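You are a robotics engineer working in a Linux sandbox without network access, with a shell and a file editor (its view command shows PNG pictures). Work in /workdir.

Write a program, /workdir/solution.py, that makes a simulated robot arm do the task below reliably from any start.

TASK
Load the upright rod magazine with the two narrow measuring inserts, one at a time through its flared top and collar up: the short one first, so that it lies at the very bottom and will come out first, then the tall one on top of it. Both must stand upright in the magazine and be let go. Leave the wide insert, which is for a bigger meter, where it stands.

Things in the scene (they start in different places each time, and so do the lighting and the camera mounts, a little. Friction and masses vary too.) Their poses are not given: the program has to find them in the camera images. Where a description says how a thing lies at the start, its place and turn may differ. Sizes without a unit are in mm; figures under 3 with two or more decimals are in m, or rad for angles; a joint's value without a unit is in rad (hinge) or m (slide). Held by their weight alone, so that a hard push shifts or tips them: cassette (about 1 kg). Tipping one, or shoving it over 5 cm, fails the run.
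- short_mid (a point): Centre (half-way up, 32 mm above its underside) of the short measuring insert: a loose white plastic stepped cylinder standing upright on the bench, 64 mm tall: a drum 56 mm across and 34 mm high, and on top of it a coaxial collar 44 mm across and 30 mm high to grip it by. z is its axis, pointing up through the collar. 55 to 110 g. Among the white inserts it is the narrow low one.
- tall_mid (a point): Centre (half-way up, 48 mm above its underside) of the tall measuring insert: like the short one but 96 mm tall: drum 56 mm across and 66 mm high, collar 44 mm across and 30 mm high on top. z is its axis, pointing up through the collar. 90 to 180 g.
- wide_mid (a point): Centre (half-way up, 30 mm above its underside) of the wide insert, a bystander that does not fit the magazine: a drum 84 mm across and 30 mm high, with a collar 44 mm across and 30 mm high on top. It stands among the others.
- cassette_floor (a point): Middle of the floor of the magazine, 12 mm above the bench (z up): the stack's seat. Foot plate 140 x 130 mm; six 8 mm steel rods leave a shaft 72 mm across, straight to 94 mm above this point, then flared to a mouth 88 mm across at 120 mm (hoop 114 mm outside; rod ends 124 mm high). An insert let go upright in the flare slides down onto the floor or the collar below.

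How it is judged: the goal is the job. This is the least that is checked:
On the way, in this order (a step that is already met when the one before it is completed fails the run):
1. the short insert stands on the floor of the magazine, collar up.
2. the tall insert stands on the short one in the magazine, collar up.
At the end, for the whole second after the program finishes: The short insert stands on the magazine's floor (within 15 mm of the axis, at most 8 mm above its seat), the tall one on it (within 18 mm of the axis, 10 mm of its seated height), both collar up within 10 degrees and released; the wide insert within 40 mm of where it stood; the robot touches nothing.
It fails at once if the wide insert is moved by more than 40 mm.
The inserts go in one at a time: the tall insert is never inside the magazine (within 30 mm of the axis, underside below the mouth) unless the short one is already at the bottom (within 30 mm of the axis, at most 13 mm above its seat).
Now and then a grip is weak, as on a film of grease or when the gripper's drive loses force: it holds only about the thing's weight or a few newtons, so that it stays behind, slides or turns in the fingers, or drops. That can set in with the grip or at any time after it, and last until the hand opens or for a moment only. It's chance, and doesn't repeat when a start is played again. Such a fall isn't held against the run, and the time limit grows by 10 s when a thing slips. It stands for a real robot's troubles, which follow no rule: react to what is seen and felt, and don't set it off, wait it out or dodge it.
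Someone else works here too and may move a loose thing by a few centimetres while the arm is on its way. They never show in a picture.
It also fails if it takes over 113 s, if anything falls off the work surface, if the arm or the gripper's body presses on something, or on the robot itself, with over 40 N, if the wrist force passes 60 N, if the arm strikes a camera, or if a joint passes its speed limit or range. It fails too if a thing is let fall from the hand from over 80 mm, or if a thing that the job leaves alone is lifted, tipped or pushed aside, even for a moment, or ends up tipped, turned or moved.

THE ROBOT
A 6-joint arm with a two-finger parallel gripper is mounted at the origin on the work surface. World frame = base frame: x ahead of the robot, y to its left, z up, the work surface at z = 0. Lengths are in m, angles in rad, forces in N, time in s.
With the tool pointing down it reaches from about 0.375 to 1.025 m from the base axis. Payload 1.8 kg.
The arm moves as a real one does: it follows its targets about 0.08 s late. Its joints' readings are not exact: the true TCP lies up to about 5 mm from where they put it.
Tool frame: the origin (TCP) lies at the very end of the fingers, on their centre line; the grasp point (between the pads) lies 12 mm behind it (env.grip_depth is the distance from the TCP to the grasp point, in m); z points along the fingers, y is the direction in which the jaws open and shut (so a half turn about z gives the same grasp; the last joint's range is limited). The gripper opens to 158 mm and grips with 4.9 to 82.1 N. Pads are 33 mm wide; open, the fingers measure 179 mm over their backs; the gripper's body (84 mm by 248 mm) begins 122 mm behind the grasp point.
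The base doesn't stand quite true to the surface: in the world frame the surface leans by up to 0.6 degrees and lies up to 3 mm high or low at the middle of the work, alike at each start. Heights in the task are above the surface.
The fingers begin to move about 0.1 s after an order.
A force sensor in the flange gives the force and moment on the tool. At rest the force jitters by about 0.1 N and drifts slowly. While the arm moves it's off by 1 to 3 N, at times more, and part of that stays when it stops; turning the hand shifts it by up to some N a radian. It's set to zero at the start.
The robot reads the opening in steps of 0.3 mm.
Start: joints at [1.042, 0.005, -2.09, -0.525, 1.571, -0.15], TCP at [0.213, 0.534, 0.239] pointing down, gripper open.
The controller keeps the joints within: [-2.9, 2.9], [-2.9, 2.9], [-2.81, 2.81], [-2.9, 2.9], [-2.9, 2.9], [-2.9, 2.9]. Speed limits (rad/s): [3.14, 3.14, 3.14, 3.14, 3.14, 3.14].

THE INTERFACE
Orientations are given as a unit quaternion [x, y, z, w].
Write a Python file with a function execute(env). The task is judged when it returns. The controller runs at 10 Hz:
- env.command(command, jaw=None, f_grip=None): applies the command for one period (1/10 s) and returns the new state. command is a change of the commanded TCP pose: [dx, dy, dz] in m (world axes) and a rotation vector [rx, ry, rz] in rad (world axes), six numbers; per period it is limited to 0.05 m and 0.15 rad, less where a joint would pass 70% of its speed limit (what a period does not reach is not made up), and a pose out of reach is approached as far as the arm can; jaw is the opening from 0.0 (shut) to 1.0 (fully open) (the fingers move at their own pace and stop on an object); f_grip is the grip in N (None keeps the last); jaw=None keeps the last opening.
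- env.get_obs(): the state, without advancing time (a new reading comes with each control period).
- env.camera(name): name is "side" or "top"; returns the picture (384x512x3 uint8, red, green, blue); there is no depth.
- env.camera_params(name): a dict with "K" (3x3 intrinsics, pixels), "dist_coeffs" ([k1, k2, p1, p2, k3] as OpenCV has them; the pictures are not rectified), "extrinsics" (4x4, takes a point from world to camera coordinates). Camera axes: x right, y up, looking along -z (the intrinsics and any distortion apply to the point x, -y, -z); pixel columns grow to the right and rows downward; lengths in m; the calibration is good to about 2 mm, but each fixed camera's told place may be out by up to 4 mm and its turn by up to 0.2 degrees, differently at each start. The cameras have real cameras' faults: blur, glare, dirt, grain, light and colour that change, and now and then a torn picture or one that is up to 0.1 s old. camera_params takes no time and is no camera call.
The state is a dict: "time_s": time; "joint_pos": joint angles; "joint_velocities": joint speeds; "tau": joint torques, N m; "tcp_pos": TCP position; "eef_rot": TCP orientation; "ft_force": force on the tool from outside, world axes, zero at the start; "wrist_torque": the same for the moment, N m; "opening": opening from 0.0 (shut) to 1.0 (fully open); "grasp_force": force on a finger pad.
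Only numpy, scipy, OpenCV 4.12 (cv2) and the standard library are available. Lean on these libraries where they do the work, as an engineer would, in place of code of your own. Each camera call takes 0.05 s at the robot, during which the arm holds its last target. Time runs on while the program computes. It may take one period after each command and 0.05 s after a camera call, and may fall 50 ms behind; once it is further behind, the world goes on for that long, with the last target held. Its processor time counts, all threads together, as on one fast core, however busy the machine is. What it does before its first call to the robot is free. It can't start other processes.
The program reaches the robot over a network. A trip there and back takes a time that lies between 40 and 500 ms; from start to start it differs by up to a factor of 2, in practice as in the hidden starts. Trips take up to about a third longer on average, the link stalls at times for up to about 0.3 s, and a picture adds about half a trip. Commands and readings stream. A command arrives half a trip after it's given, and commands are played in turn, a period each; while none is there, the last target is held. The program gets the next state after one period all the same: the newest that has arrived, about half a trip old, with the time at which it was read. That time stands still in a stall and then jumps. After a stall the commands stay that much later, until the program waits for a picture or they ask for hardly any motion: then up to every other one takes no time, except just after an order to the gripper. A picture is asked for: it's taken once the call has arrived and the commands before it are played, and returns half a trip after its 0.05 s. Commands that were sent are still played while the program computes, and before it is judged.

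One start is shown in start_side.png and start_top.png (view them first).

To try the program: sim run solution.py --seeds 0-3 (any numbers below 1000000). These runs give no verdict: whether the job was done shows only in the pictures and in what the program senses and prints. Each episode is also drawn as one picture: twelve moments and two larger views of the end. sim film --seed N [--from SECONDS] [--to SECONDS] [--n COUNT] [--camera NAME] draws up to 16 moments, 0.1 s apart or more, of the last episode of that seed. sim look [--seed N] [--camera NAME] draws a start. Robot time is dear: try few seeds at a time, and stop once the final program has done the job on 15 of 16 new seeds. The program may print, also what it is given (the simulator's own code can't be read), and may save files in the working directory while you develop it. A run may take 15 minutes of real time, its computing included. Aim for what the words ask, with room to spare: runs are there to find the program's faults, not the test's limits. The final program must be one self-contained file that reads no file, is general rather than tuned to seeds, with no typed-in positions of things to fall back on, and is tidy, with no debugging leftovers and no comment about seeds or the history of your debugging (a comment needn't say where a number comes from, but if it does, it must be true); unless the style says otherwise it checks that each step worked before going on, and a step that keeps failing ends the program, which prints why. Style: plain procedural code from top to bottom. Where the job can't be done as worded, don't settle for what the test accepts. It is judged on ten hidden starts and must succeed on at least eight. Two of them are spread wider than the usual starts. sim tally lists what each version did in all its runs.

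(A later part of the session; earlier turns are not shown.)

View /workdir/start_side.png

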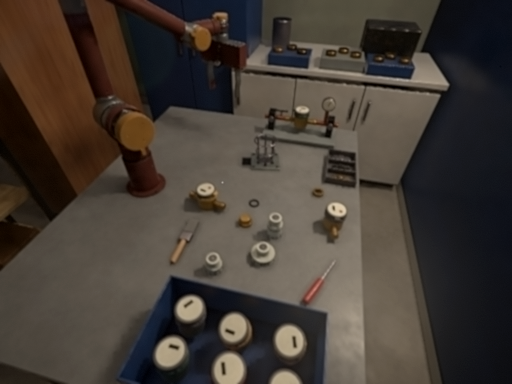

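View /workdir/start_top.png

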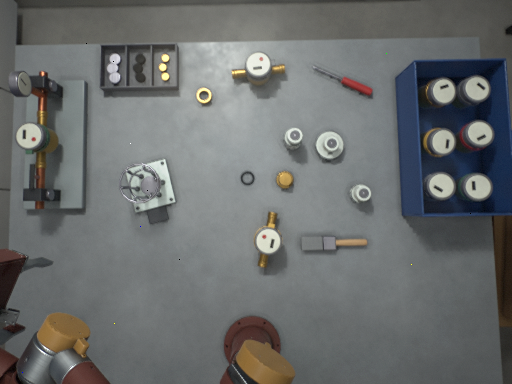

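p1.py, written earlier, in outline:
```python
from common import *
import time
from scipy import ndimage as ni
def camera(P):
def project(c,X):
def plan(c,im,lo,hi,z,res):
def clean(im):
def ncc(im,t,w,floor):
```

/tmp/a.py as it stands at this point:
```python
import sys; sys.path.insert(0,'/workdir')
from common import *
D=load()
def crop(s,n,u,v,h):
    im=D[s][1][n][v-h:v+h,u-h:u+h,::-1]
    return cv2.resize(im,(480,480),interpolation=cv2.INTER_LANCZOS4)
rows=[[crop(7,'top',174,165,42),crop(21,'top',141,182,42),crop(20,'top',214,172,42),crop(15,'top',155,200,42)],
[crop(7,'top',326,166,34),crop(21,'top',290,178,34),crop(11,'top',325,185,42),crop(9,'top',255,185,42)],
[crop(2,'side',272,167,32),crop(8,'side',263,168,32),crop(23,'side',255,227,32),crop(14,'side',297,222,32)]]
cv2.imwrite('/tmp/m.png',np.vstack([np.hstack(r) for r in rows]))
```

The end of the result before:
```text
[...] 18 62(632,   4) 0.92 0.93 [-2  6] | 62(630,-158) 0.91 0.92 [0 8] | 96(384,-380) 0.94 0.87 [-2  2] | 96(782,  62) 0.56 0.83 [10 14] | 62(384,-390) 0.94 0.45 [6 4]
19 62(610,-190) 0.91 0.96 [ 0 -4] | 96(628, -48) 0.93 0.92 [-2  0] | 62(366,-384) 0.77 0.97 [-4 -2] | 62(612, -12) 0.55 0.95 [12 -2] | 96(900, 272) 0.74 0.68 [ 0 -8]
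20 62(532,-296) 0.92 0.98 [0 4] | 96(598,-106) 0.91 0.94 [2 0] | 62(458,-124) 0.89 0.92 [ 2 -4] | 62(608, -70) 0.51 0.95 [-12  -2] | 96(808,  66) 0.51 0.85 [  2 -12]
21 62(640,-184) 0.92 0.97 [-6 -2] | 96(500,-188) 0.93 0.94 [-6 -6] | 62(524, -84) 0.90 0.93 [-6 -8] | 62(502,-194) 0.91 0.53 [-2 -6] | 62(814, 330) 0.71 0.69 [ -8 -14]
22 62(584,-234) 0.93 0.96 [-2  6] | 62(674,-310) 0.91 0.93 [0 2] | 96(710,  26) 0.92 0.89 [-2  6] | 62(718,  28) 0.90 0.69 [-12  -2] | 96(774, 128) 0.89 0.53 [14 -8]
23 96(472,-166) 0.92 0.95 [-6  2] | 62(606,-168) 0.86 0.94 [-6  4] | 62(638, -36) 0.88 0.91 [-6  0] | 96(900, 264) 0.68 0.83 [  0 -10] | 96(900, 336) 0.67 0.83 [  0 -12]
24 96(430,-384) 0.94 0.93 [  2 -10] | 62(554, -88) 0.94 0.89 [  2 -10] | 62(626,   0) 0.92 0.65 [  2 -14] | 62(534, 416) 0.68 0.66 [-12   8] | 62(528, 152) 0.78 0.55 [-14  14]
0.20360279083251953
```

```bash
cd /workdir; cat > /tmp/a.py <<'E'
import sys; sys.path.insert(0,'/workdir')
from p1 import *
D=load()
T={13:[(618,-210,60),(556,-68,64),(706,-160,96)],17:[(410,-276,96),(494,-242,64),(470,-142,60)],5:[(550,-184,96)],9:[(626,-226,60),(524,72,64),(458,-98,96)],24:[(430,-384,96),(554,-88,64),(626,0,60)],14:[(694,-50,96),(686,-172,64)]}
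o=[]
for s,L in T.items():
    c=camera(D[s][0]['side']); im=cv2.resize(D[s][1]['side'][140:290,180:350,::-1],None,fx=4,fy=4,interpolation=cv2.INTER_CUBIC)
    for p in L:
        u=(project(c,np.array(p)/1e3)-[180,140]+.5)*4-.5; cv2.circle(im,tuple(u.round().astype(int)),2,(0,0,255),-1)
    o.append(im)
cv2.imwrite('/tmp/m.png',np.vstack([np.hstack(o[:3]),np.hstack(o[3:])]))
E
python3 /tmp/a.py
```

View /tmp/m.png

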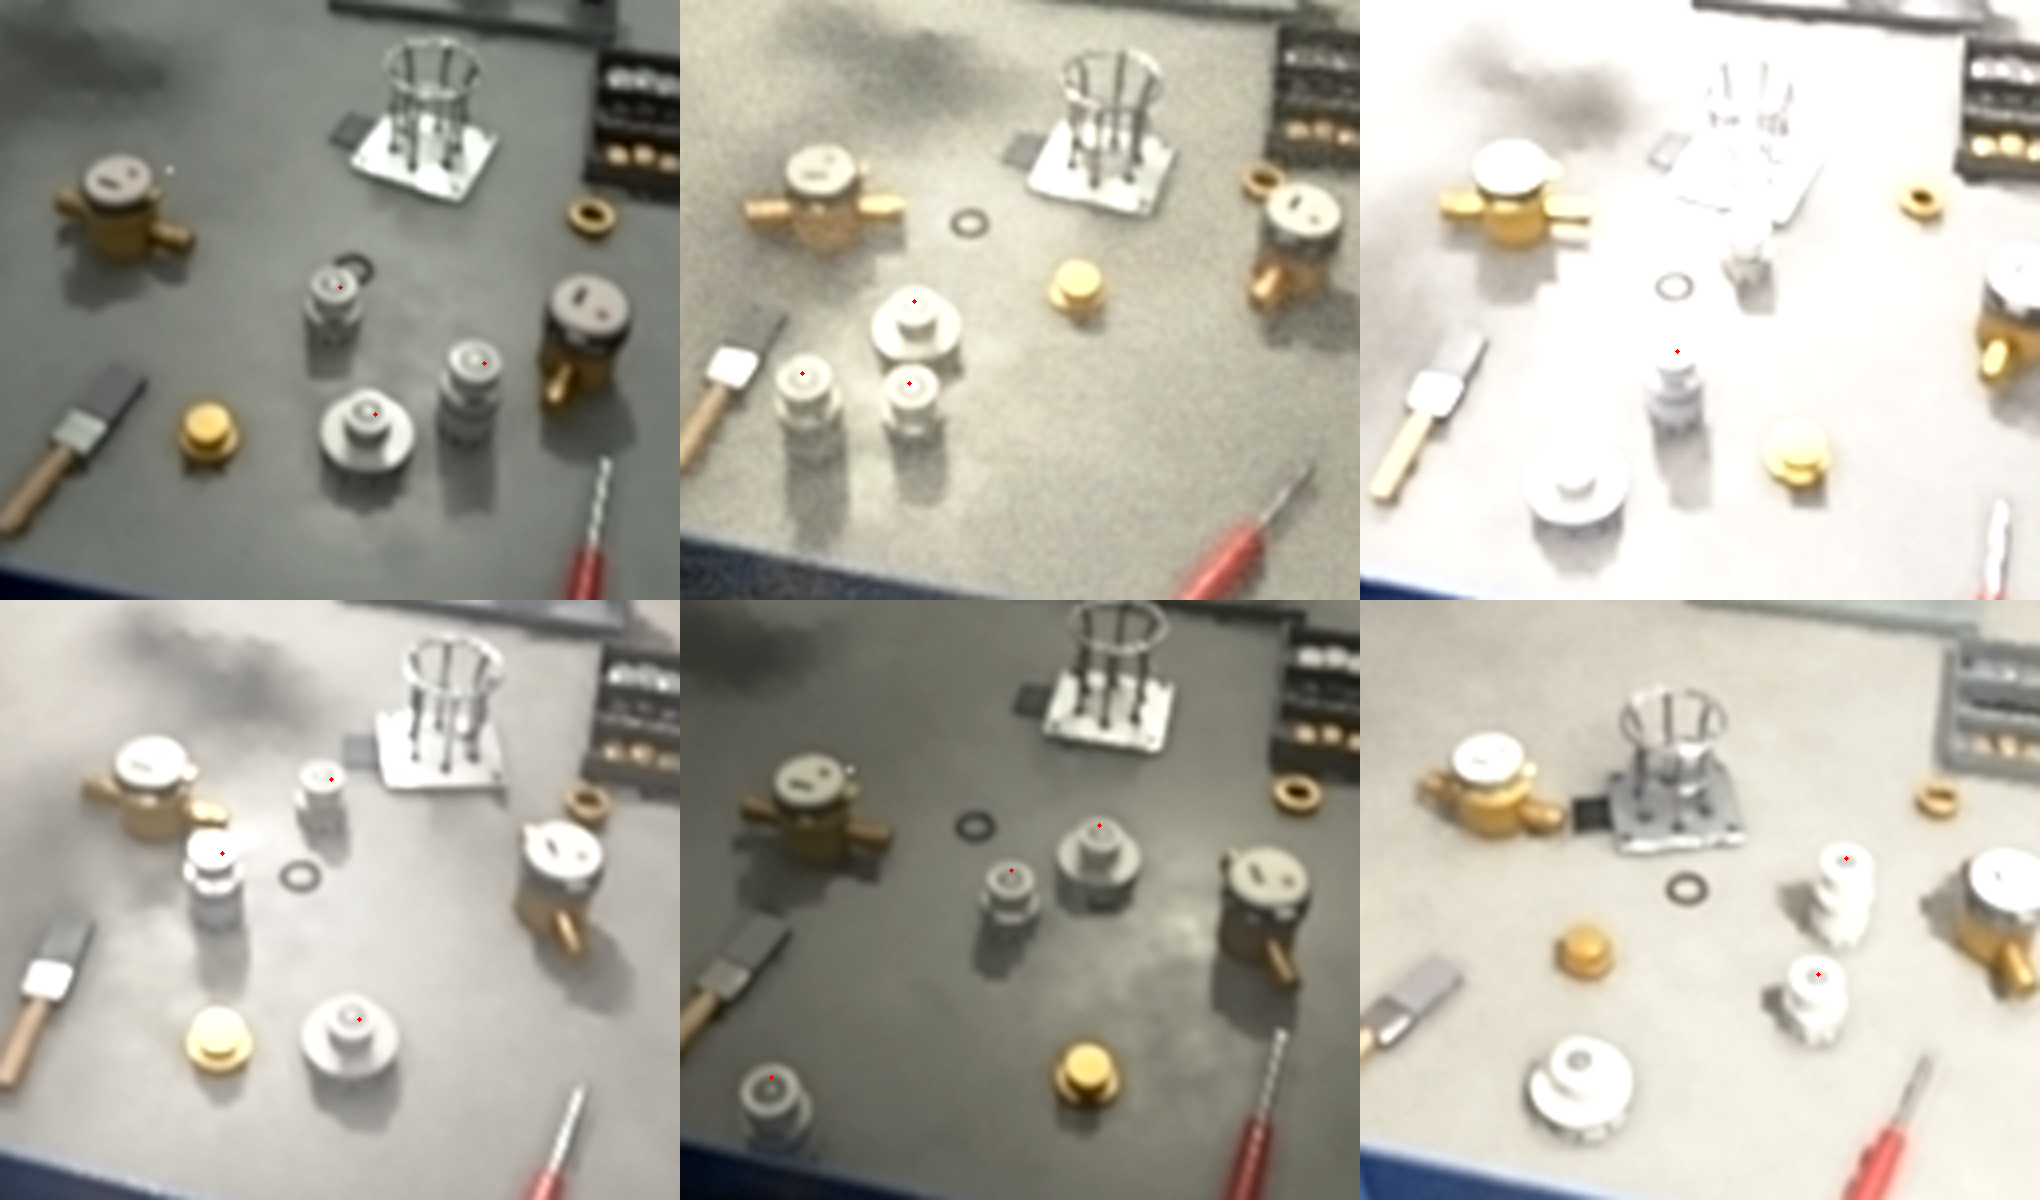

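```bash
cd /workdir; cat > p2.py <<'E'
from p1 import *
UP=np.array([0,0,1.])
SH={'short':(.028,.034,.064),'tall':(.028,.066,.096),'wide':(.042,.030,.060)}
def circle(c,r,axis=UP,n=24):
    u=np.cross(axis,[1.,0,0] if abs(axis[0])<.7 else [0,1.,0]); u/=np.linalg.norm(u); v=np.cross(axis,u)
    a=np.arange(n)[:,None]*2*np.pi/n
    return c+r*(np.cos(a)*u+np.sin(a)*v)
def insert_model(kind,base,cam,axis=UP):
    r,hd,h=SH[kind]
    ring=lambda z,rr:circle(base+z*axis,rr,axis)
    drum=('side',np.vstack([ring(0,r),ring(hd,r)])); col=('side',np.vstack([ring(hd,.022),ring(h,.022)]))
    if axis@(cam['pos']-base-h*axis)<0: return [col,drum,('face',ring(0,r))]
    return [drum,('shoulder',ring(hd,r)),col,('face',ring(h,.022)),('disc',ring(h,.0135)),('face',ring(h,.0025))]
def rot(a): return np.array([[np.cos(a),-np.sin(a),0],[np.sin(a),np.cos(a),0],[0,0,1]])
def rect(x0,x1,y,z): return np.array([[x0,-y,z],[x1,-y,z],[x1,y,z],[x0,y,z]])
MP=dict(sx=.058,sy=.053,sr=.005,br=.0075,tx=.115,ty=.031,tz=.004,pz=.011,seat=.030,hr=.054,hz=.130,mr=.046,mz=.090,px=.07,py=.065)
def mag_model(base,yaw,p=MP,full=True):
    z=p['pz']
    parts=[('tab',rect(-p['tx'],-.06,p['ty'],p['tz'])),('rim',np.vstack([rect(-p['px'],p['px'],p['py'],0),rect(-p['px'],p['px'],p['py'],z)])),('plate',rect(-p['px'],p['px'],p['py'],z)),('seat',circle(z*UP,p['seat']))]
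    parts+=[('dark',circle(np.array([i*p['sx'],j*p['sy'],z]),p['sr'],n=8)) for i in(-1,1) for j in(-1,1)]
    dirs=[rot(np.pi/6+k*np.pi/3)[:,0] for k in range(6)]
    parts+=[('dark',circle(.04*d+(z+.003)*UP,p['br'],n=8)) for d in dirs]
    if full:
      for d in dirs:
        k=[circle(r*d+h*UP,.004,n=6) for r,h in((.04,.018),(.04,.106),(.049,.136))]
        parts+=[('rod',np.vstack(k[:2])),('rod',np.vstack(k[1:]))]
      for lab,r,h in(('band',p['mr'],p['mz']),('hoop',p['hr'],p['hz'])):
        c=circle(h*UP,r,n=16); ball=.003*np.vstack([np.eye(3),-np.eye(3)])
        parts+=[(lab,np.vstack([a+ball,b+ball])) for a,b in zip(c,np.roll(c,1,0))]
    return [(l,q@rot(yaw).T+base) for l,q in parts]
def match(cam,grey,parts,reach,blur,margin=3,Z=2,dbg=False):
    S=2*Z
    px=[project(cam,q) for _,q in parts]; allp=np.vstack(px)
    lo=np.floor(allp.min(0)-margin-1).astype(int); n=np.ceil(allp.max(0)+margin+1).astype(int)-lo
    labs=sorted({l for l,_ in parts}); L=np.zeros((n[1]*S,n[0]*S),np.uint8)
    for (l,_),q in zip(parts,px):
        cv2.fillConvexPoly(L,cv2.convexHull(np.round(((q-lo+.5)*S-.5)*16).astype(np.int32)),labs.index(l)+1,shift=4)
    size=(n[0]*Z,n[1]*Z)
    cov=lambda m:cv2.resize(m.astype('f4'),size,interpolation=cv2.INTER_AREA)
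    mask=cv2.distanceTransform((cov(L>0)<.3).astype('u1'),cv2.DIST_L2,3)<=margin*Z
    u,v=np.meshgrid(np.linspace(-1,1,size[0]),np.linspace(-1,1,size[1]))
    B=[np.ones_like(u),u,v]
    for i,l in enumerate(labs):
        b=cv2.GaussianBlur(cov(L==i+1),(0,0),blur*Z); B+=[b,b*u,b*v] if l in('side',) else [b]
    A=np.stack([b[mask] for b in B],1); Q=np.linalg.qr(A)[0]
    M=np.array([[1/Z,0,lo[0]-reach+.5/Z-.5],[0,1/Z,lo[1]-reach+.5/Z-.5]])
    I=cv2.warpAffine(grey,M,(size[0]+2*reach*Z,size[1]+2*reach*Z),flags=cv2.INTER_CUBIC|cv2.WARP_INVERSE_MAP,borderMode=cv2.BORDER_REPLICATE)
    I-=I.mean(); E=[]; T=np.zeros(mask.shape,'f4')
    for q in Q.T:
        T[mask]=q; E.append(cv2.matchTemplate(I,T,cv2.TM_CCORR)**2)
    tot=cv2.matchTemplate(I*I,mask.astype('f4'),cv2.TM_CCORR)-sum(E[:3])
    sc=sum(E[3:])/(tot+mask.sum()*2.)
    j,i=np.unravel_index(sc.argmax(),sc.shape); d=np.array([i,j],float)
    if 0<i<sc.shape[1]-1 and 0<j<sc.shape[0]-1:
        for k,(a,b,c) in enumerate((sc[j,i-1:i+2],sc[j-1:j+2,i])): d[k]+=.5*(a-c)/(a-2*b+c-1e-9)
    if dbg:
        w=I[j:j+size[1],i:i+size[0]]; f=w.copy(); f[:]=0; f[mask]=Q@(Q.T@w[mask]); return w,f
    return float(sc[j,i]),d/Z-reach
def onplane(cam,px,z):
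    d=np.linalg.solve(cam['M'][:,:3],[*px,1]); return cam['pos']+d*(z-cam['pos'][2])/d[2]
def shift(cam,p,d): return onplane(cam,project(cam,p)+d,p[2])-p
if __name__=='__main__':
  D=load(); lo=np.array([.2,-.5]);hi=np.array([.9,.5]); BL={'top':.55,'side':.9}
  for s,(P,I) in D.items():
    C={n:camera(P[n]) for n in P}; G={n:clean(I[n])@np.float32([.2,.4,.4]) for n in P}
    t0=time.time(); out=[]
    a=ringmap(C['top'],G['top'],lo,hi,.075)
    S=np.where(a==cv2.dilate(a,np.ones((11,11))),a,0)
    for k in np.argsort(-S.ravel())[:10]:
        j,i=divmod(k,S.shape[1]); p=np.array([.2+.002*i,-.5+.002*j,.075]); px=project(C['top'],p); r=[]
        for kind in SH:
            b=onplane(C['top'],px,SH[kind][2])*[1,1,0]
            st,dt=match(C['top'],G['top'],insert_model(kind,b,C['top']),1,BL['top'])
            ss,ds=match(C['side'],G['side'],insert_model(kind,b,C['side']),3,BL['side'])
            r.append((st+ss,kind,st,ss,shift(C['side'],b+.04*UP,ds)[:2]-shift(C['top'],b+.04*UP,dt)[:2],b))
        r.sort(key=lambda x:-x[0]); x=r[0]
        out.append((x[0]+a[j,i],'%5s %s ring%.2f t%.2f s%.2f d%s | 2nd %s %.2f %.2f'%(x[1],(x[5][:2]*1e3).round(),a[j,i],x[2],x[3],(x[4]*1e3).round(1),r[1][1],r[1][2],r[1][3])))
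    print(s,time.time()-t0)
    for x in sorted(out)[::-1][:4]: print('   ',x[1])
E
OMP_NUM_THREADS=1 python3 p2.py
```

```text
1 0.4140198230743408
     wide [ 441. -119.] ring0.94 t0.88 s0.80 d[ 5.2 -9.8] | 2nd short 0.74 0.53
    short [ 398. -218.] ring0.94 t0.85 s0.82 d[ 5.2 -8.7] | 2nd tall 0.80 0.57
     tall [ 549. -138.] ring0.93 t0.89 s0.66 d[ 3.1 -8.4] | 2nd short 0.89 0.37
     wide [858.   6.] ring0.88 t0.32 s0.74 d[3.5 0.4] | 2nd short 0.44 0.61
2 0.4023010730743408
     tall [ 569. -324.] ring0.93 t0.85 s0.78 d[-1.8  3. ] | 2nd short 0.81 0.54
    short [ 507. -145.] ring0.93 t0.88 s0.72 d[-2.2  1.5] | 2nd tall 0.85 0.58
     wide [692. -45.] ring0.93 t0.82 s0.71 d[-3.1  0.6] | 2nd short 0.65 0.46
    short [769. 133.] ring0.85 t0.68 s0.40 d[14.  -1.1] | 2nd wide 0.63 0.26
3 0.4238619804382324
    short [ 608. -240.] ring0.93 t0.83 s0.77 d[-0.7  2.3] | 2nd tall 0.78 0.52
     wide [647. -71.] ring0.96 t0.76 s0.75 d[-0.5  0.4] | 2nd short 0.65 0.42
     tall [ 493. -360.] ring0.91 t0.78 s0.71 d[0.3 3.6] | 2nd short 0.77 0.41
    short [806. 131.] ring0.85 t0.72 s0.54 d[13.9 -2.5] | 2nd tall 0.72 0.46
4 0.5146682262420654
     wide [ 665. -225.] ring0.94 t0.85 s0.81 d[1.8 1.1] | 2nd short 0.62 0.44
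    short [ 479. -149.] ring0.92 t0.84 s0.79 d[1.  1.3] | 2nd wide 0.69 0.62
     tall [ 445. -252.] ring0.91 t0.83 s0.68 d[ 2.1 -0.3] | 2nd short 0.85 0.50
    short [808. 321.] ring0.76 t0.52 s0.51 d[-5.9 -5.1] | 2nd tall 0.49 0.36
5 0.529836893081665
     wide [ 481. -292.] ring0.94 t0.90 s0.72 d[ 1.2 -3.4] | 2nd short 0.74 0.44
    short [ 549. -184.] ring0.92 t0.85 s0.69 d[-0.3 -5.8] | 2nd tall 0.87 0.63
    short [580.  22.] ring0.97 t0.80 s0.64 d[  0.5 -18.8] | 2nd tall 0.73 0.52
    short [747. 151.] ring0.75 t0.54 s0.64 d[  2.4 -11.2] | 2nd wide 0.63 0.50
6 0.5383937358856201
     wide [ 746. -233.] ring0.90 t0.86 s0.88 d[2.4 5.1] | 2nd short 0.59 0.40
     tall [ 587. -195.] ring0.90 t0.81 s0.70 d[2.3 5.6] | 2nd short 0.83 0.50
    short [567. -72.] ring0.91 t0.82 s0.34 d[3.9 4.9] | 2nd tall 0.80 0.32
     tall [ 734. -378.] ring0.59 t0.46 s0.43 d[-7.8  3.5] | 2nd short 0.44 0.37
7 0.4477832317352295
    short [ 491. -214.] ring0.94 t0.86 s0.61 d[-2.3  3.8] | 2nd tall 0.83 0.48
     wide [643.   2.] ring0.91 t0.79 s0.67 d[-3.5  3.3] | 2nd short 0.62 0.40
    short [822. 131.] ring0.93 t0.75 s0.65 d[  6.  -18.6] | 2nd wide 0.70 0.58
     tall [ 588. -222.] ring0.93 t0.72 s0.54 d[-2.5  2.5] | 2nd short 0.73 0.46
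8 0.6169073581695557
     wide [624. -49.] ring0.90 t0.81 s0.74 d[-0.9 -1.6] | 2nd short 0.58 0.47
    short [ 620. -208.] ring0.91 t0.81 s0.68 d[-0.8  1.5] | 2nd tall 0.75 0.55
     tall [ 495. -295.] ring0.90 t0.74 s0.62 d[-0.2 -0.1] | 2nd short 0.76 0.36
    short [781. 151.] ring0.73 t0.65 s0.63 d[ 15.7 -15.7] | 2nd wide 0.69 0.45
9 0.5502920150756836
     wide [ 627. -227.] ring0.89 t0.78 s0.77 d[-7.2 -0.4] | 2nd short 0.63 0.50
     tall [455. -95.] ring0.87 t0.64 s0.62 d[-8.6 -0.5] | 2nd short 0.65 0.60
    short [523.  73.] ring0.82 t0.53 s0.75 d[ -3.1 -23.7] | 2nd tall 0.45 0.62
    short [442. 487.] ring0.68 t0.51 s0.72 d[ 8.1 -4.9] | 2nd wide 0.42 0.66
10 0.5214681625366211
     wide [592. -56.] ring0.94 t0.90 s0.87 d[-2.2  8.9] | 2nd short 0.81 0.36
     tall [ 487. -360.] ring0.89 t0.82 s0.79 d[-1.2  6.6] | 2nd short 0.83 0.51
    short [ 553. -232.] ring0.91 t0.86 s0.73 d[-1.6  7.6] | 2nd tall 0.86 0.56
    short [ 511. -139.] ring0.66 t0.56 s0.85 d[-14.3   5. ] | 2nd wide 0.47 0.73
11 0.5418474674224854
     wide [ 418. -306.] ring0.78 t0.53 s0.70 d[4.4 6.1] | 2nd short 0.52 0.41
    short [ 523. -341.] ring0.84 t0.36 s0.61 d[3.9 4. ] | 2nd tall 0.28 0.44
    short [ 850. -129.] ring0.66 t0.49 s0.56 d[7.4 7.8] | 2nd wide 0.45 0.55
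     tall [286.  -2.] ring0.78 t0.56 s0.37 d[ 9.8 20.5] | 2nd short 0.58 0.30
12 0.6114757061004639
    short [697.  85.] ring0.93 t0.82 s0.85 d[-7.4  5.8] | 2nd tall 0.74 0.63
     wide [495. -93.] ring0.92 t0.77 s0.82 d[-5.9  2.5] | 2nd short 0.71 0.47
     tall [ 475. -222.] ring0.89 t0.63 s0.84 d[-6.1  1.9] | 2nd short 0.64 0.57
    short [822. 121.] ring0.75 t0.49 s0.51 d[  9.9 -11.3] | 2nd wide 0.50 0.43
13 0.5063395500183105
     wide [ 618. -210.] ring0.90 t0.84 s0.80 d[-5.8  1.9] | 2nd short 0.64 0.53
     tall [ 703. -161.] ring0.90 t0.81 s0.75 d[-6.1  1.2] | 2nd short 0.83 0.71
    short [555. -68.] ring0.93 t0.85 s0.65 d[-6.6  1.2] | 2nd tall 0.84 0.52
    short [ 470. -260.] ring0.64 t0.51 s0.79 d[6.6 6. ] | 2nd wide 0.43 0.68
14 0.4926717281341553
     wide [ 499. -306.] ring0.93 t0.76 s0.67 d[ 0.9 -4.6] | 2nd short 0.64 0.43
     tall [695. -51.] ring0.92 t0.70 s0.51 d[-12.1   2.7] | 2nd short 0.71 0.44
    short [ 684. -171.] ring0.85 t0.67 s0.51 d[-13.    5.8] | 2nd tall 0.69 0.47
    short [773. 154.] ring0.81 t0.64 s0.54 d[15.   2.4] | 2nd tall 0.66 0.39
15 0.4362807273864746
     wide [ 677. -207.] ring0.85 t0.79 s0.92 d[-1.1 -1.1] | 2nd short 0.55 0.41
    short [ 374. -297.] ring0.90 t0.79 s0.88 d[-1.6  1.2] | 2nd tall 0.76 0.63
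     tall [ 638. -108.] ring0.87 t0.78 s0.83 d[-2.4  2.1] | 2nd short 0.79 0.51
    short [818.  55.] ring0.69 t0.45 s0.66 d[-6. -7.] | 2nd tall 0.45 0.65
16 0.5632736682891846
     wide [ 434. -129.] ring0.94 t0.81 s0.80 d[1.3 0.2] | 2nd short 0.73 0.46
    short [ 610. -183.] ring0.93 t0.78 s0.72 d[0.1 3.7] | 2nd tall 0.71 0.51
     tall [ 532. -336.] ring0.90 t0.65 s0.66 d[2.  1.8] | 2nd short 0.66 0.34
    short [763. 123.] ring0.76 t0.57 s0.68 d[12.5 -7.4] | 2nd wide 0.61 0.53
17 0.5945088863372803
    short [ 410. -285.] ring0.92 t0.81 s0.74 d[ 8.4 -4.8] | 2nd tall 0.80 0.75
    short [ 495. -240.] ring0.92 t0.86 s0.61 d[ 3.4 -5.6] | 2nd tall 0.83 0.40
     wide [ 470. -142.] ring0.91 t0.83 s0.45 d[ 3.3 -5.3] | 2nd short 0.66 0.43
     tall [642.  20.] ring0.70 t0.65 s0.60 d[ 4.4 -7.8] | 2nd short 0.68 0.44
18 0.42200469970703125
     wide [631.   4.] ring0.93 t0.92 s0.91 d[-1.3  6.4] | 2nd short 0.85 0.50
    short [ 630. -157.] ring0.90 t0.82 s0.81 d[-0.6  8.1] | 2nd tall 0.79 0.58
    short [ 458. -139.] ring0.67 t0.56 s0.77 d[ -9.2 -15.2] | 2nd wide 0.53 0.70
     tall [ 385. -380.] ring0.94 t0.66 s0.26 d[-11.2  11.8] | 2nd short 0.62 0.30
19 0.43482398986816406
     wide [ 610. -190.] ring0.92 t0.81 s0.90 d[-2.  -2.8] | 2nd short 0.73 0.44
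     tall [628. -47.] ring0.92 t0.87 s0.82 d[-2.4  1.2] | 2nd short 0.88 0.57
    short [ 365. -383.] ring0.80 t0.74 s0.74 d[-4.3 -3.7] | 2nd tall 0.71 0.49
    short [755. 121.] ring0.80 t0.64 s0.81 d[ 12.9 -16.8] | 2nd wide 0.66 0.67
20 0.49997758865356445
     tall [ 599. -106.] ring0.91 t0.83 s0.81 d[1.  1.2] | 2nd short 0.86 0.47
    short [ 531. -295.] ring0.92 t0.79 s0.80 d[1.4 2. ] | 2nd tall 0.73 0.48
     wide [ 456. -126.] ring0.91 t0.79 s0.78 d[1.9 0.2] | 2nd short 0.68 0.52
    short [812. 139.] ring0.70 t0.58 s0.51 d[ 13.7 -18.2] | 2nd wide 0.63 0.38
21 0.5574624538421631
    short [ 640. -184.] ring0.93 t0.76 s0.77 d[-7.  -5.4] | 2nd wide 0.64 0.66
     tall [ 501. -188.] ring0.93 t0.77 s0.58 d[-6.5 -6.3] | 2nd short 0.79 0.51
     wide [523. -85.] ring0.92 t0.75 s0.47 d[-5.4 -6.7] | 2nd short 0.71 0.34
    short [830. 155.] ring0.91 t0.72 s0.50 d[11.7  3.8] | 2nd tall 0.73 0.34
22 0.5113651752471924
    short [ 584. -234.] ring0.94 t0.85 s0.81 d[-2.3  4.1] | 2nd wide 0.65 0.67
     wide [ 676. -312.] ring0.91 t0.83 s0.82 d[-1.9  3.2] | 2nd short 0.60 0.43
     tall [710.  27.] ring0.89 t0.80 s0.63 d[-3.   4.5] | 2nd short 0.81 0.62
     tall [773. 127.] ring0.88 t0.74 s0.48 d[12.8 -0.2] | 2nd short 0.73 0.45
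23 0.5484726428985596
     wide [639. -36.] ring0.90 t0.82 s0.79 d[-5.9  1.4] | 2nd short 0.66 0.49
     tall [ 471. -165.] ring0.91 t0.80 s0.76 d[-6.5  2.3] | 2nd short 0.81 0.46
    short [ 606. -170.] ring0.88 t0.84 s0.74 d[-6.1  3.1] | 2nd tall 0.82 0.53
    short [789. 119.] ring0.74 t0.61 s0.70 d[ -0.4 -16.9] | 2nd tall 0.62 0.61
24 0.609591007232666
    short [553. -89.] ring0.94 t0.88 s0.78 d[  2.2 -12. ] | 2nd tall 0.86 0.50
     tall [ 430. -385.] ring0.93 t0.89 s0.68 d[  3.6 -11.3] | 2nd short 0.85 0.17
     wide [627.  -0.] ring0.94 t0.82 s0.70 d[  2.1 -14.3] | 2nd short 0.66 0.46
    short [810. 159.] ring0.77 t0.57 s0.45 d[ 13.6 -15.3] | 2nd tall 0.59 0.31
```

```bash
cd /workdir; cat > p3.py <<'E'
from p2 import *
Z=2
def tensor(im):
    gx=cv2.Sobel(im,-1,1,0,scale=Z/8); gy=cv2.Sobel(im,-1,0,1,scale=Z/8)
    return np.dstack([gx*gx-gy*gy,2*gx*gy]),gx*gx+gy*gy
def edges(grey,win=1.5,floor=1.0,pre=.0):
    big=cv2.resize(grey,None,fx=Z,fy=Z,interpolation=cv2.INTER_CUBIC)
    big=cv2.GaussianBlur(big,(0,0),.4*Z+pre)
    t,e=tensor(big)
    return t/(.5*e+.5*cv2.GaussianBlur(e,(0,0),win*Z)+floor**2)[...,None]
def ematch(cam,E,parts,reach,blur=.6,dbg=False):
    S=2*Z
    px=[project(cam,q) for _,q in parts]; allp=np.vstack(px)
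    lo=np.floor(allp.min(0)-3).astype(int); n=np.ceil(allp.max(0)+3).astype(int)-lo
    labs=sorted({l for l,_ in parts}); L=np.zeros((n[1]*S,n[0]*S),np.uint8)
    for (l,_),q in zip(parts,px):
        cv2.fillConvexPoly(L,cv2.convexHull(np.round(((q-lo+.5)*S-.5)*16).astype(np.int32)),labs.index(l)+1,shift=4)
    T=0;W=0
    for i in range(len(labs)+1):
        t,e=tensor(cv2.GaussianBlur(cv2.resize((L==i).astype('f4'),None,fx=.5,fy=.5,interpolation=cv2.INTER_AREA),(0,0),blur*Z)); T=T+t; W=W+e
    a=(lo-reach)*Z; b=(lo+n+reach)*Z
    if a.min()<0 or b[0]>E.shape[1] or b[1]>E.shape[0]: return 0.,np.zeros(2)
    sc=cv2.matchTemplate(np.ascontiguousarray(E[a[1]:b[1],a[0]:b[0]]),T,cv2.TM_CCORR)/np.hypot(T[...,0],T[...,1]).sum()
    j,i=np.unravel_index(sc.argmax(),sc.shape); d=np.array([i,j],float)
    if 0<i<sc.shape[1]-1 and 0<j<sc.shape[0]-1:
        for k,(a,b,c) in enumerate((sc[j,i-1:i+2],sc[j-1:j+2,i])): d[k]+=.5*(a-c)/(a-2*b+c-1e-9)
    return float(sc[j,i]),d/Z-reach
if __name__=='__main__':
  D=load(); lo=np.array([.2,-.5]);hi=np.array([.9,.5])
  for s,(P,I) in D.items():
    t0=time.time(); out=[]
    C={n:camera(P[n]) for n in P}; G={n:clean(I[n])@np.float32([.2,.4,.4]) for n in P}; E={n:edges(G[n]) for n in P}
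    a=ringmap(C['top'],G['top'],lo,hi,.075)
    S=np.where(a==cv2.dilate(a,np.ones((11,11))),a,0)
    for k in np.argsort(-S.ravel())[:20]:
        j,i=divmod(k,S.shape[1]); p=np.array([.2+.002*i,-.5+.002*j,.075]); px=project(C['top'],p); r=[]
        for kind in SH:
            b=onplane(C['top'],px,SH[kind][2])*[1,1,0]
            st,dt=ematch(C['top'],E['top'],insert_model(kind,b,C['top']),1)
            ss,ds=ematch(C['side'],E['side'],insert_model(kind,b,C['side']),3)
            r.append((st+ss,kind,st,ss,shift(C['side'],b+.04*UP,ds)[:2]-shift(C['top'],b+.04*UP,dt)[:2],b))
        r.sort(key=lambda x:-x[0]); x=r[0]
        out.append((x[0]+a[j,i],'%5s %s ring%.2f t%.2f s%.2f d%s | 2nd %s %.2f %.2f'%(x[1],(x[5][:2]*1e3).round(),a[j,i],x[2],x[3],(x[4]*1e3).round(1),r[1][1],r[1][2],r[1][3])))
    print(s,time.time()-t0)
    for x in sorted(out)[::-1][:4]: print('   ',x[1])
E
OMP_NUM_THREADS=1 python3 p3.py
```

```text
1 0.4668295383453369
     wide [ 441. -119.] ring0.94 t1.03 s0.83 d[ 4.7 -9.7] | 2nd short 0.58 0.54
    short [ 398. -218.] ring0.94 t0.84 s0.76 d[ 4.9 -8.3] | 2nd tall 0.77 0.28
     tall [ 549. -138.] ring0.93 t0.88 s0.69 d[ 3.7 -8.5] | 2nd short 0.85 0.44
    short [808. 145.] ring0.74 t0.64 s0.23 d[ 12.4 -17.1] | 2nd tall 0.56 0.23
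2 0.43071842193603516
     tall [ 569. -324.] ring0.93 t0.82 s0.79 d[-1.4  3.3] | 2nd short 0.79 0.46
    short [ 507. -145.] ring0.93 t0.89 s0.66 d[-2.   2.3] | 2nd tall 0.79 0.31
     wide [692. -45.] ring0.93 t0.94 s0.56 d[-2.2  3. ] | 2nd short 0.60 0.34
    short [769. 133.] ring0.85 t0.56 s0.26 d[2.1 6.4] | 2nd tall 0.55 0.16
3 0.44252872467041016
     wide [647. -71.] ring0.96 t0.92 s0.82 d[-0.   1.1] | 2nd short 0.53 0.55
    short [ 608. -240.] ring0.93 t0.87 s0.69 d[0.  2.1] | 2nd wide 0.60 0.52
     tall [ 493. -360.] ring0.91 t0.77 s0.69 d[1.2 3.4] | 2nd short 0.75 0.35
    short [806. 131.] ring0.85 t0.64 s0.37 d[ 14.5 -12. ] | 2nd tall 0.58 0.20
4 0.4468355178833008
     wide [ 665. -225.] ring0.94 t0.91 s0.80 d[1.2 1. ] | 2nd short 0.65 0.64
    short [ 479. -149.] ring0.92 t0.85 s0.61 d[0.8 1. ] | 2nd tall 0.79 0.23
     tall [ 445. -252.] ring0.91 t0.77 s0.67 d[ 0.8 -0.6] | 2nd short 0.79 0.38
    short [808. 321.] ring0.76 t0.34 s0.36 d[ 9.5 21.7] | 2nd tall 0.27 0.20
5 0.4613456726074219
     wide [ 481. -292.] ring0.94 t0.93 s0.43 d[ 2.1 -3.5] | 2nd short 0.58 0.23
    short [ 549. -184.] ring0.92 t0.79 s0.42 d[-0.8 -5.8] | 2nd tall 0.83 0.35
    short [580.  22.] ring0.97 t0.87 s0.18 d[0.9 1.5] | 2nd tall 0.79 0.16
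    short [747. 151.] ring0.75 t0.58 s0.24 d[13.3 -6.2] | 2nd wide 0.43 0.24
6 0.45697474479675293
     wide [ 746. -233.] ring0.90 t0.87 s0.86 d[1.9 4.8] | 2nd short 0.62 0.65
     tall [ 587. -195.] ring0.90 t0.74 s0.71 d[1.6 5.7] | 2nd short 0.76 0.43
    short [567. -72.] ring0.91 t0.78 s0.51 d[3.  5.8] | 2nd tall 0.74 0.24
    short [795. 136.] ring0.58 t0.37 s0.25 d[16.6 -4.3] | 2nd tall 0.36 0.14
7 0.4677460193634033
     tall [ 588. -222.] ring0.93 t0.84 s0.64 d[-1.3  3.4] | 2nd short 0.78 0.40
    short [ 491. -214.] ring0.94 t0.88 s0.57 d[-1.6  3.5] | 2nd tall 0.82 0.27
     wide [643.   2.] ring0.91 t0.88 s0.59 d[-1.6  3.3] | 2nd short 0.51 0.38
    short [822. 131.] ring0.93 t0.66 s0.36 d[ 7.4 -3.4] | 2nd tall 0.64 0.23
8 0.45276975631713867
     wide [624. -49.] ring0.90 t0.96 s0.78 d[-1.6 -2.5] | 2nd short 0.64 0.48
    short [ 620. -208.] ring0.91 t0.88 s0.71 d[-0.8 -1.1] | 2nd tall 0.81 0.31
     tall [ 495. -295.] ring0.90 t0.85 s0.72 d[-0.9 -1.2] | 2nd short 0.79 0.32
    short [781. 151.] ring0.73 t0.61 s0.36 d[13.9  3.5] | 2nd wide 0.44 0.31
9 0.4467592239379883
     wide [ 627. -227.] ring0.89 t0.70 s0.86 d[-7.6  0.8] | 2nd short 0.34 0.61
     tall [455. -95.] ring0.87 t0.63 s0.58 d[-8.4 -2.1] | 2nd short 0.67 0.51
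    short [523.  73.] ring0.82 t0.63 s0.60 d[-9.7  0.8] | 2nd tall 0.59 0.40
    short [798. 168.] ring0.65 t0.27 s0.35 d[0.3 1.6] | 2nd tall 0.26 0.26
10 0.4494471549987793
     wide [592. -56.] ring0.94 t0.99 s0.87 d[-2.4  8.2] | 2nd short 0.60 0.55
     tall [ 487. -360.] ring0.89 t0.82 s0.73 d[-1.3  6.7] | 2nd short 0.83 0.37
    short [ 553. -232.] ring0.91 t0.82 s0.71 d[-1.8  7.9] | 2nd tall 0.78 0.48
    short [793. 152.] ring0.74 t0.60 s0.40 d[11.5 20.5] | 2nd wide 0.44 0.28
11 0.44463515281677246
     wide [ 418. -306.] ring0.78 t0.69 s0.71 d[3.4 1.4] | 2nd short 0.30 0.55
    short [ 523. -341.] ring0.84 t0.61 s0.63 d[3.5 2.6] | 2nd wide 0.44 0.47
     tall [ 447. -156.] ring0.74 t0.40 s0.74 d[2.2 2. ] | 2nd short 0.43 0.41
    short [769. 148.] ring0.62 t0.54 s0.18 d[ 11.3 -19.8] | 2nd wide 0.43 0.26
12 0.4396190643310547
     wide [495. -93.] ring0.92 t0.94 s0.82 d[-5.2  0.8] | 2nd short 0.46 0.56
    short [697.  85.] ring0.93 t0.87 s0.62 d[-7.4  6.4] | 2nd tall 0.80 0.47
     tall [ 475. -222.] ring0.89 t0.74 s0.66 d[-4.4  0.9] | 2nd short 0.72 0.45
    short [822. 121.] ring0.75 t0.49 s0.20 d[6.6 7.2] | 2nd tall 0.45 0.15
13 0.4480125904083252
     wide [ 618. -210.] ring0.90 t0.91 s0.86 d[-6.  2.] | 2nd short 0.61 0.57
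     tall [ 703. -161.] ring0.90 t0.83 s0.71 d[-5.7  2.9] | 2nd short 0.84 0.44
    short [555. -68.] ring0.93 t0.87 s0.62 d[-7.2  2.1] | 2nd tall 0.77 0.36
    short [795. 148.] ring0.76 t0.48 s0.36 d[ 9.3 -4.9] | 2nd tall 0.44 0.30
14 0.4607095718383789
     wide [ 499. -306.] ring0.93 t0.92 s0.62 d[ 1.1 -5.2] | 2nd short 0.63 0.51
     tall [695. -51.] ring0.92 t0.85 s0.49 d[-0.5  0.5] | 2nd short 0.79 0.32
    short [ 684. -171.] ring0.85 t0.74 s0.49 d[-1.6 -1.6] | 2nd wide 0.52 0.46
    short [773. 154.] ring0.81 t0.65 s0.36 d[14.1  2.4] | 2nd tall 0.57 0.14
15 0.4431881904602051
     wide [ 677. -207.] ring0.85 t0.86 s0.89 d[-1.4 -0.5] | 2nd short 0.58 0.70
    short [ 374. -297.] ring0.90 t0.86 s0.78 d[-1.3  0. ] | 2nd wide 0.63 0.62
     tall [ 638. -108.] ring0.87 t0.83 s0.74 d[-2.2  0.4] | 2nd short 0.78 0.40
    short [802. 121.] ring0.79 t0.56 s0.17 d[-0.5 -6.2] | 2nd tall 0.53 0.17
16 0.4472787380218506
     wide [ 434. -129.] ring0.94 t0.95 s0.75 d[ 1.9 -0.5] | 2nd short 0.52 0.58
    short [ 610. -183.] ring0.93 t0.83 s0.69 d[1.6 2. ] | 2nd wide 0.53 0.62
     tall [ 532. -336.] ring0.90 t0.79 s0.74 d[2.5 1.1] | 2nd short 0.73 0.34
    short [763. 123.] ring0.76 t0.55 s0.33 d[ 12.3 -12.8] | 2nd wide 0.40 0.28
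17 0.4391191005706787
     wide [ 470. -142.] ring0.91 t0.98 s0.62 d[ 2.4 -3.5] | 2nd short 0.57 0.38
     tall [ 410. -277.] ring0.92 t0.78 s0.73 d[ 2.7 -4.3] | 2nd short 0.78 0.45
    short [ 495. -240.] ring0.92 t0.86 s0.56 d[ 3.3 -4. ] | 2nd tall 0.76 0.18
    short [777. 164.] ring0.71 t0.60 s0.07 d[ 10.7 -11.6] | 2nd tall 0.52 0.05
18 0.4392671585083008
     wide [631.   4.] ring0.93 t0.91 s0.80 d[-1.2  5.3] | 2nd short 0.59 0.51
    short [ 630. -157.] ring0.90 t0.72 s0.71 d[-1.5  6. ] | 2nd tall 0.68 0.38
     tall [ 385. -380.] ring0.94 t0.70 s0.46 d[-1.6  3.2] | 2nd short 0.64 0.19
    short [785. 156.] ring0.85 t0.64 s0.23 d[ 9.8 13.2] | 2nd tall 0.58 0.08
19 0.45467281341552734
     wide [ 610. -190.] ring0.92 t0.91 s0.86 d[-1.4 -3.3] | 2nd short 0.55 0.67
     tall [628. -47.] ring0.92 t0.89 s0.64 d[-2.1  1.1] | 2nd short 0.93 0.44
    short [ 365. -383.] ring0.80 t0.69 s0.72 d[-2.7 -4.1] | 2nd tall 0.71 0.28
    short [755. 121.] ring0.80 t0.68 s0.32 d[ 11.1 -18.1] | 2nd wide 0.53 0.31
20 0.4531571865081787
     wide [ 456. -126.] ring0.91 t0.95 s0.80 d[ 2.2 -1.4] | 2nd short 0.44 0.51
    short [ 531. -295.] ring0.92 t0.82 s0.79 d[1.5 0.7] | 2nd wide 0.57 0.50
     tall [ 599. -106.] ring0.91 t0.85 s0.72 d[ 1.1 -0.2] | 2nd short 0.89 0.37
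    short [812. 139.] ring0.70 t0.60 s0.28 d[12.8 12.8] | 2nd tall 0.52 0.24
21 0.46774983406066895
     wide [523. -85.] ring0.92 t1.00 s0.65 d[-4.7 -6. ] | 2nd short 0.62 0.50
    short [ 640. -184.] ring0.93 t0.82 s0.65 d[-6.4 -5.4] | 2nd wide 0.65 0.45
     tall [ 501. -188.] ring0.93 t0.79 s0.66 d[-5.1 -5.9] | 2nd short 0.81 0.37
    short [830. 155.] ring0.91 t0.67 s0.36 d[6.4 4.4] | 2nd tall 0.61 0.28
22 0.47194480895996094
     wide [ 676. -312.] ring0.91 t0.91 s0.82 d[-1.1  3.9] | 2nd short 0.60 0.68
    short [ 584. -234.] ring0.94 t0.90 s0.62 d[-1.1  3.8] | 2nd tall 0.84 0.31
     tall [710.  27.] ring0.89 t0.86 s0.56 d[-2.3  4.9] | 2nd short 0.77 0.34
    short [784. 131.] ring0.88 t0.67 s0.36 d[ 9.6 -3.5] | 2nd tall 0.64 0.29
23 0.4475564956665039
     wide [639. -36.] ring0.90 t0.93 s0.76 d[-6.5  1.4] | 2nd short 0.57 0.50
    short [ 606. -170.] ring0.88 t0.83 s0.72 d[-5.5  1.9] | 2nd tall 0.74 0.41
     tall [ 471. -165.] ring0.91 t0.80 s0.69 d[-4.8  0.7] | 2nd short 0.83 0.34
    short [789. 119.] ring0.74 t0.60 s0.34 d[ 3.5 -4. ] | 2nd tall 0.56 0.32
24 0.4527919292449951
     wide [627.  -0.] ring0.94 t0.98 s0.73 d[  2.  -12.9] | 2nd short 0.59 0.45
    short [553. -89.] ring0.94 t0.87 s0.70 d[  2.3 -11.5] | 2nd wide 0.64 0.45
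     tall [ 430. -385.] ring0.93 t0.88 s0.61 d[  3.6 -11.5] | 2nd short 0.83 0.31
     tall [799. 155.] ring0.77 t0.50 s0.37 d[12.9  3. ] | 2nd short 0.57 0.26
```

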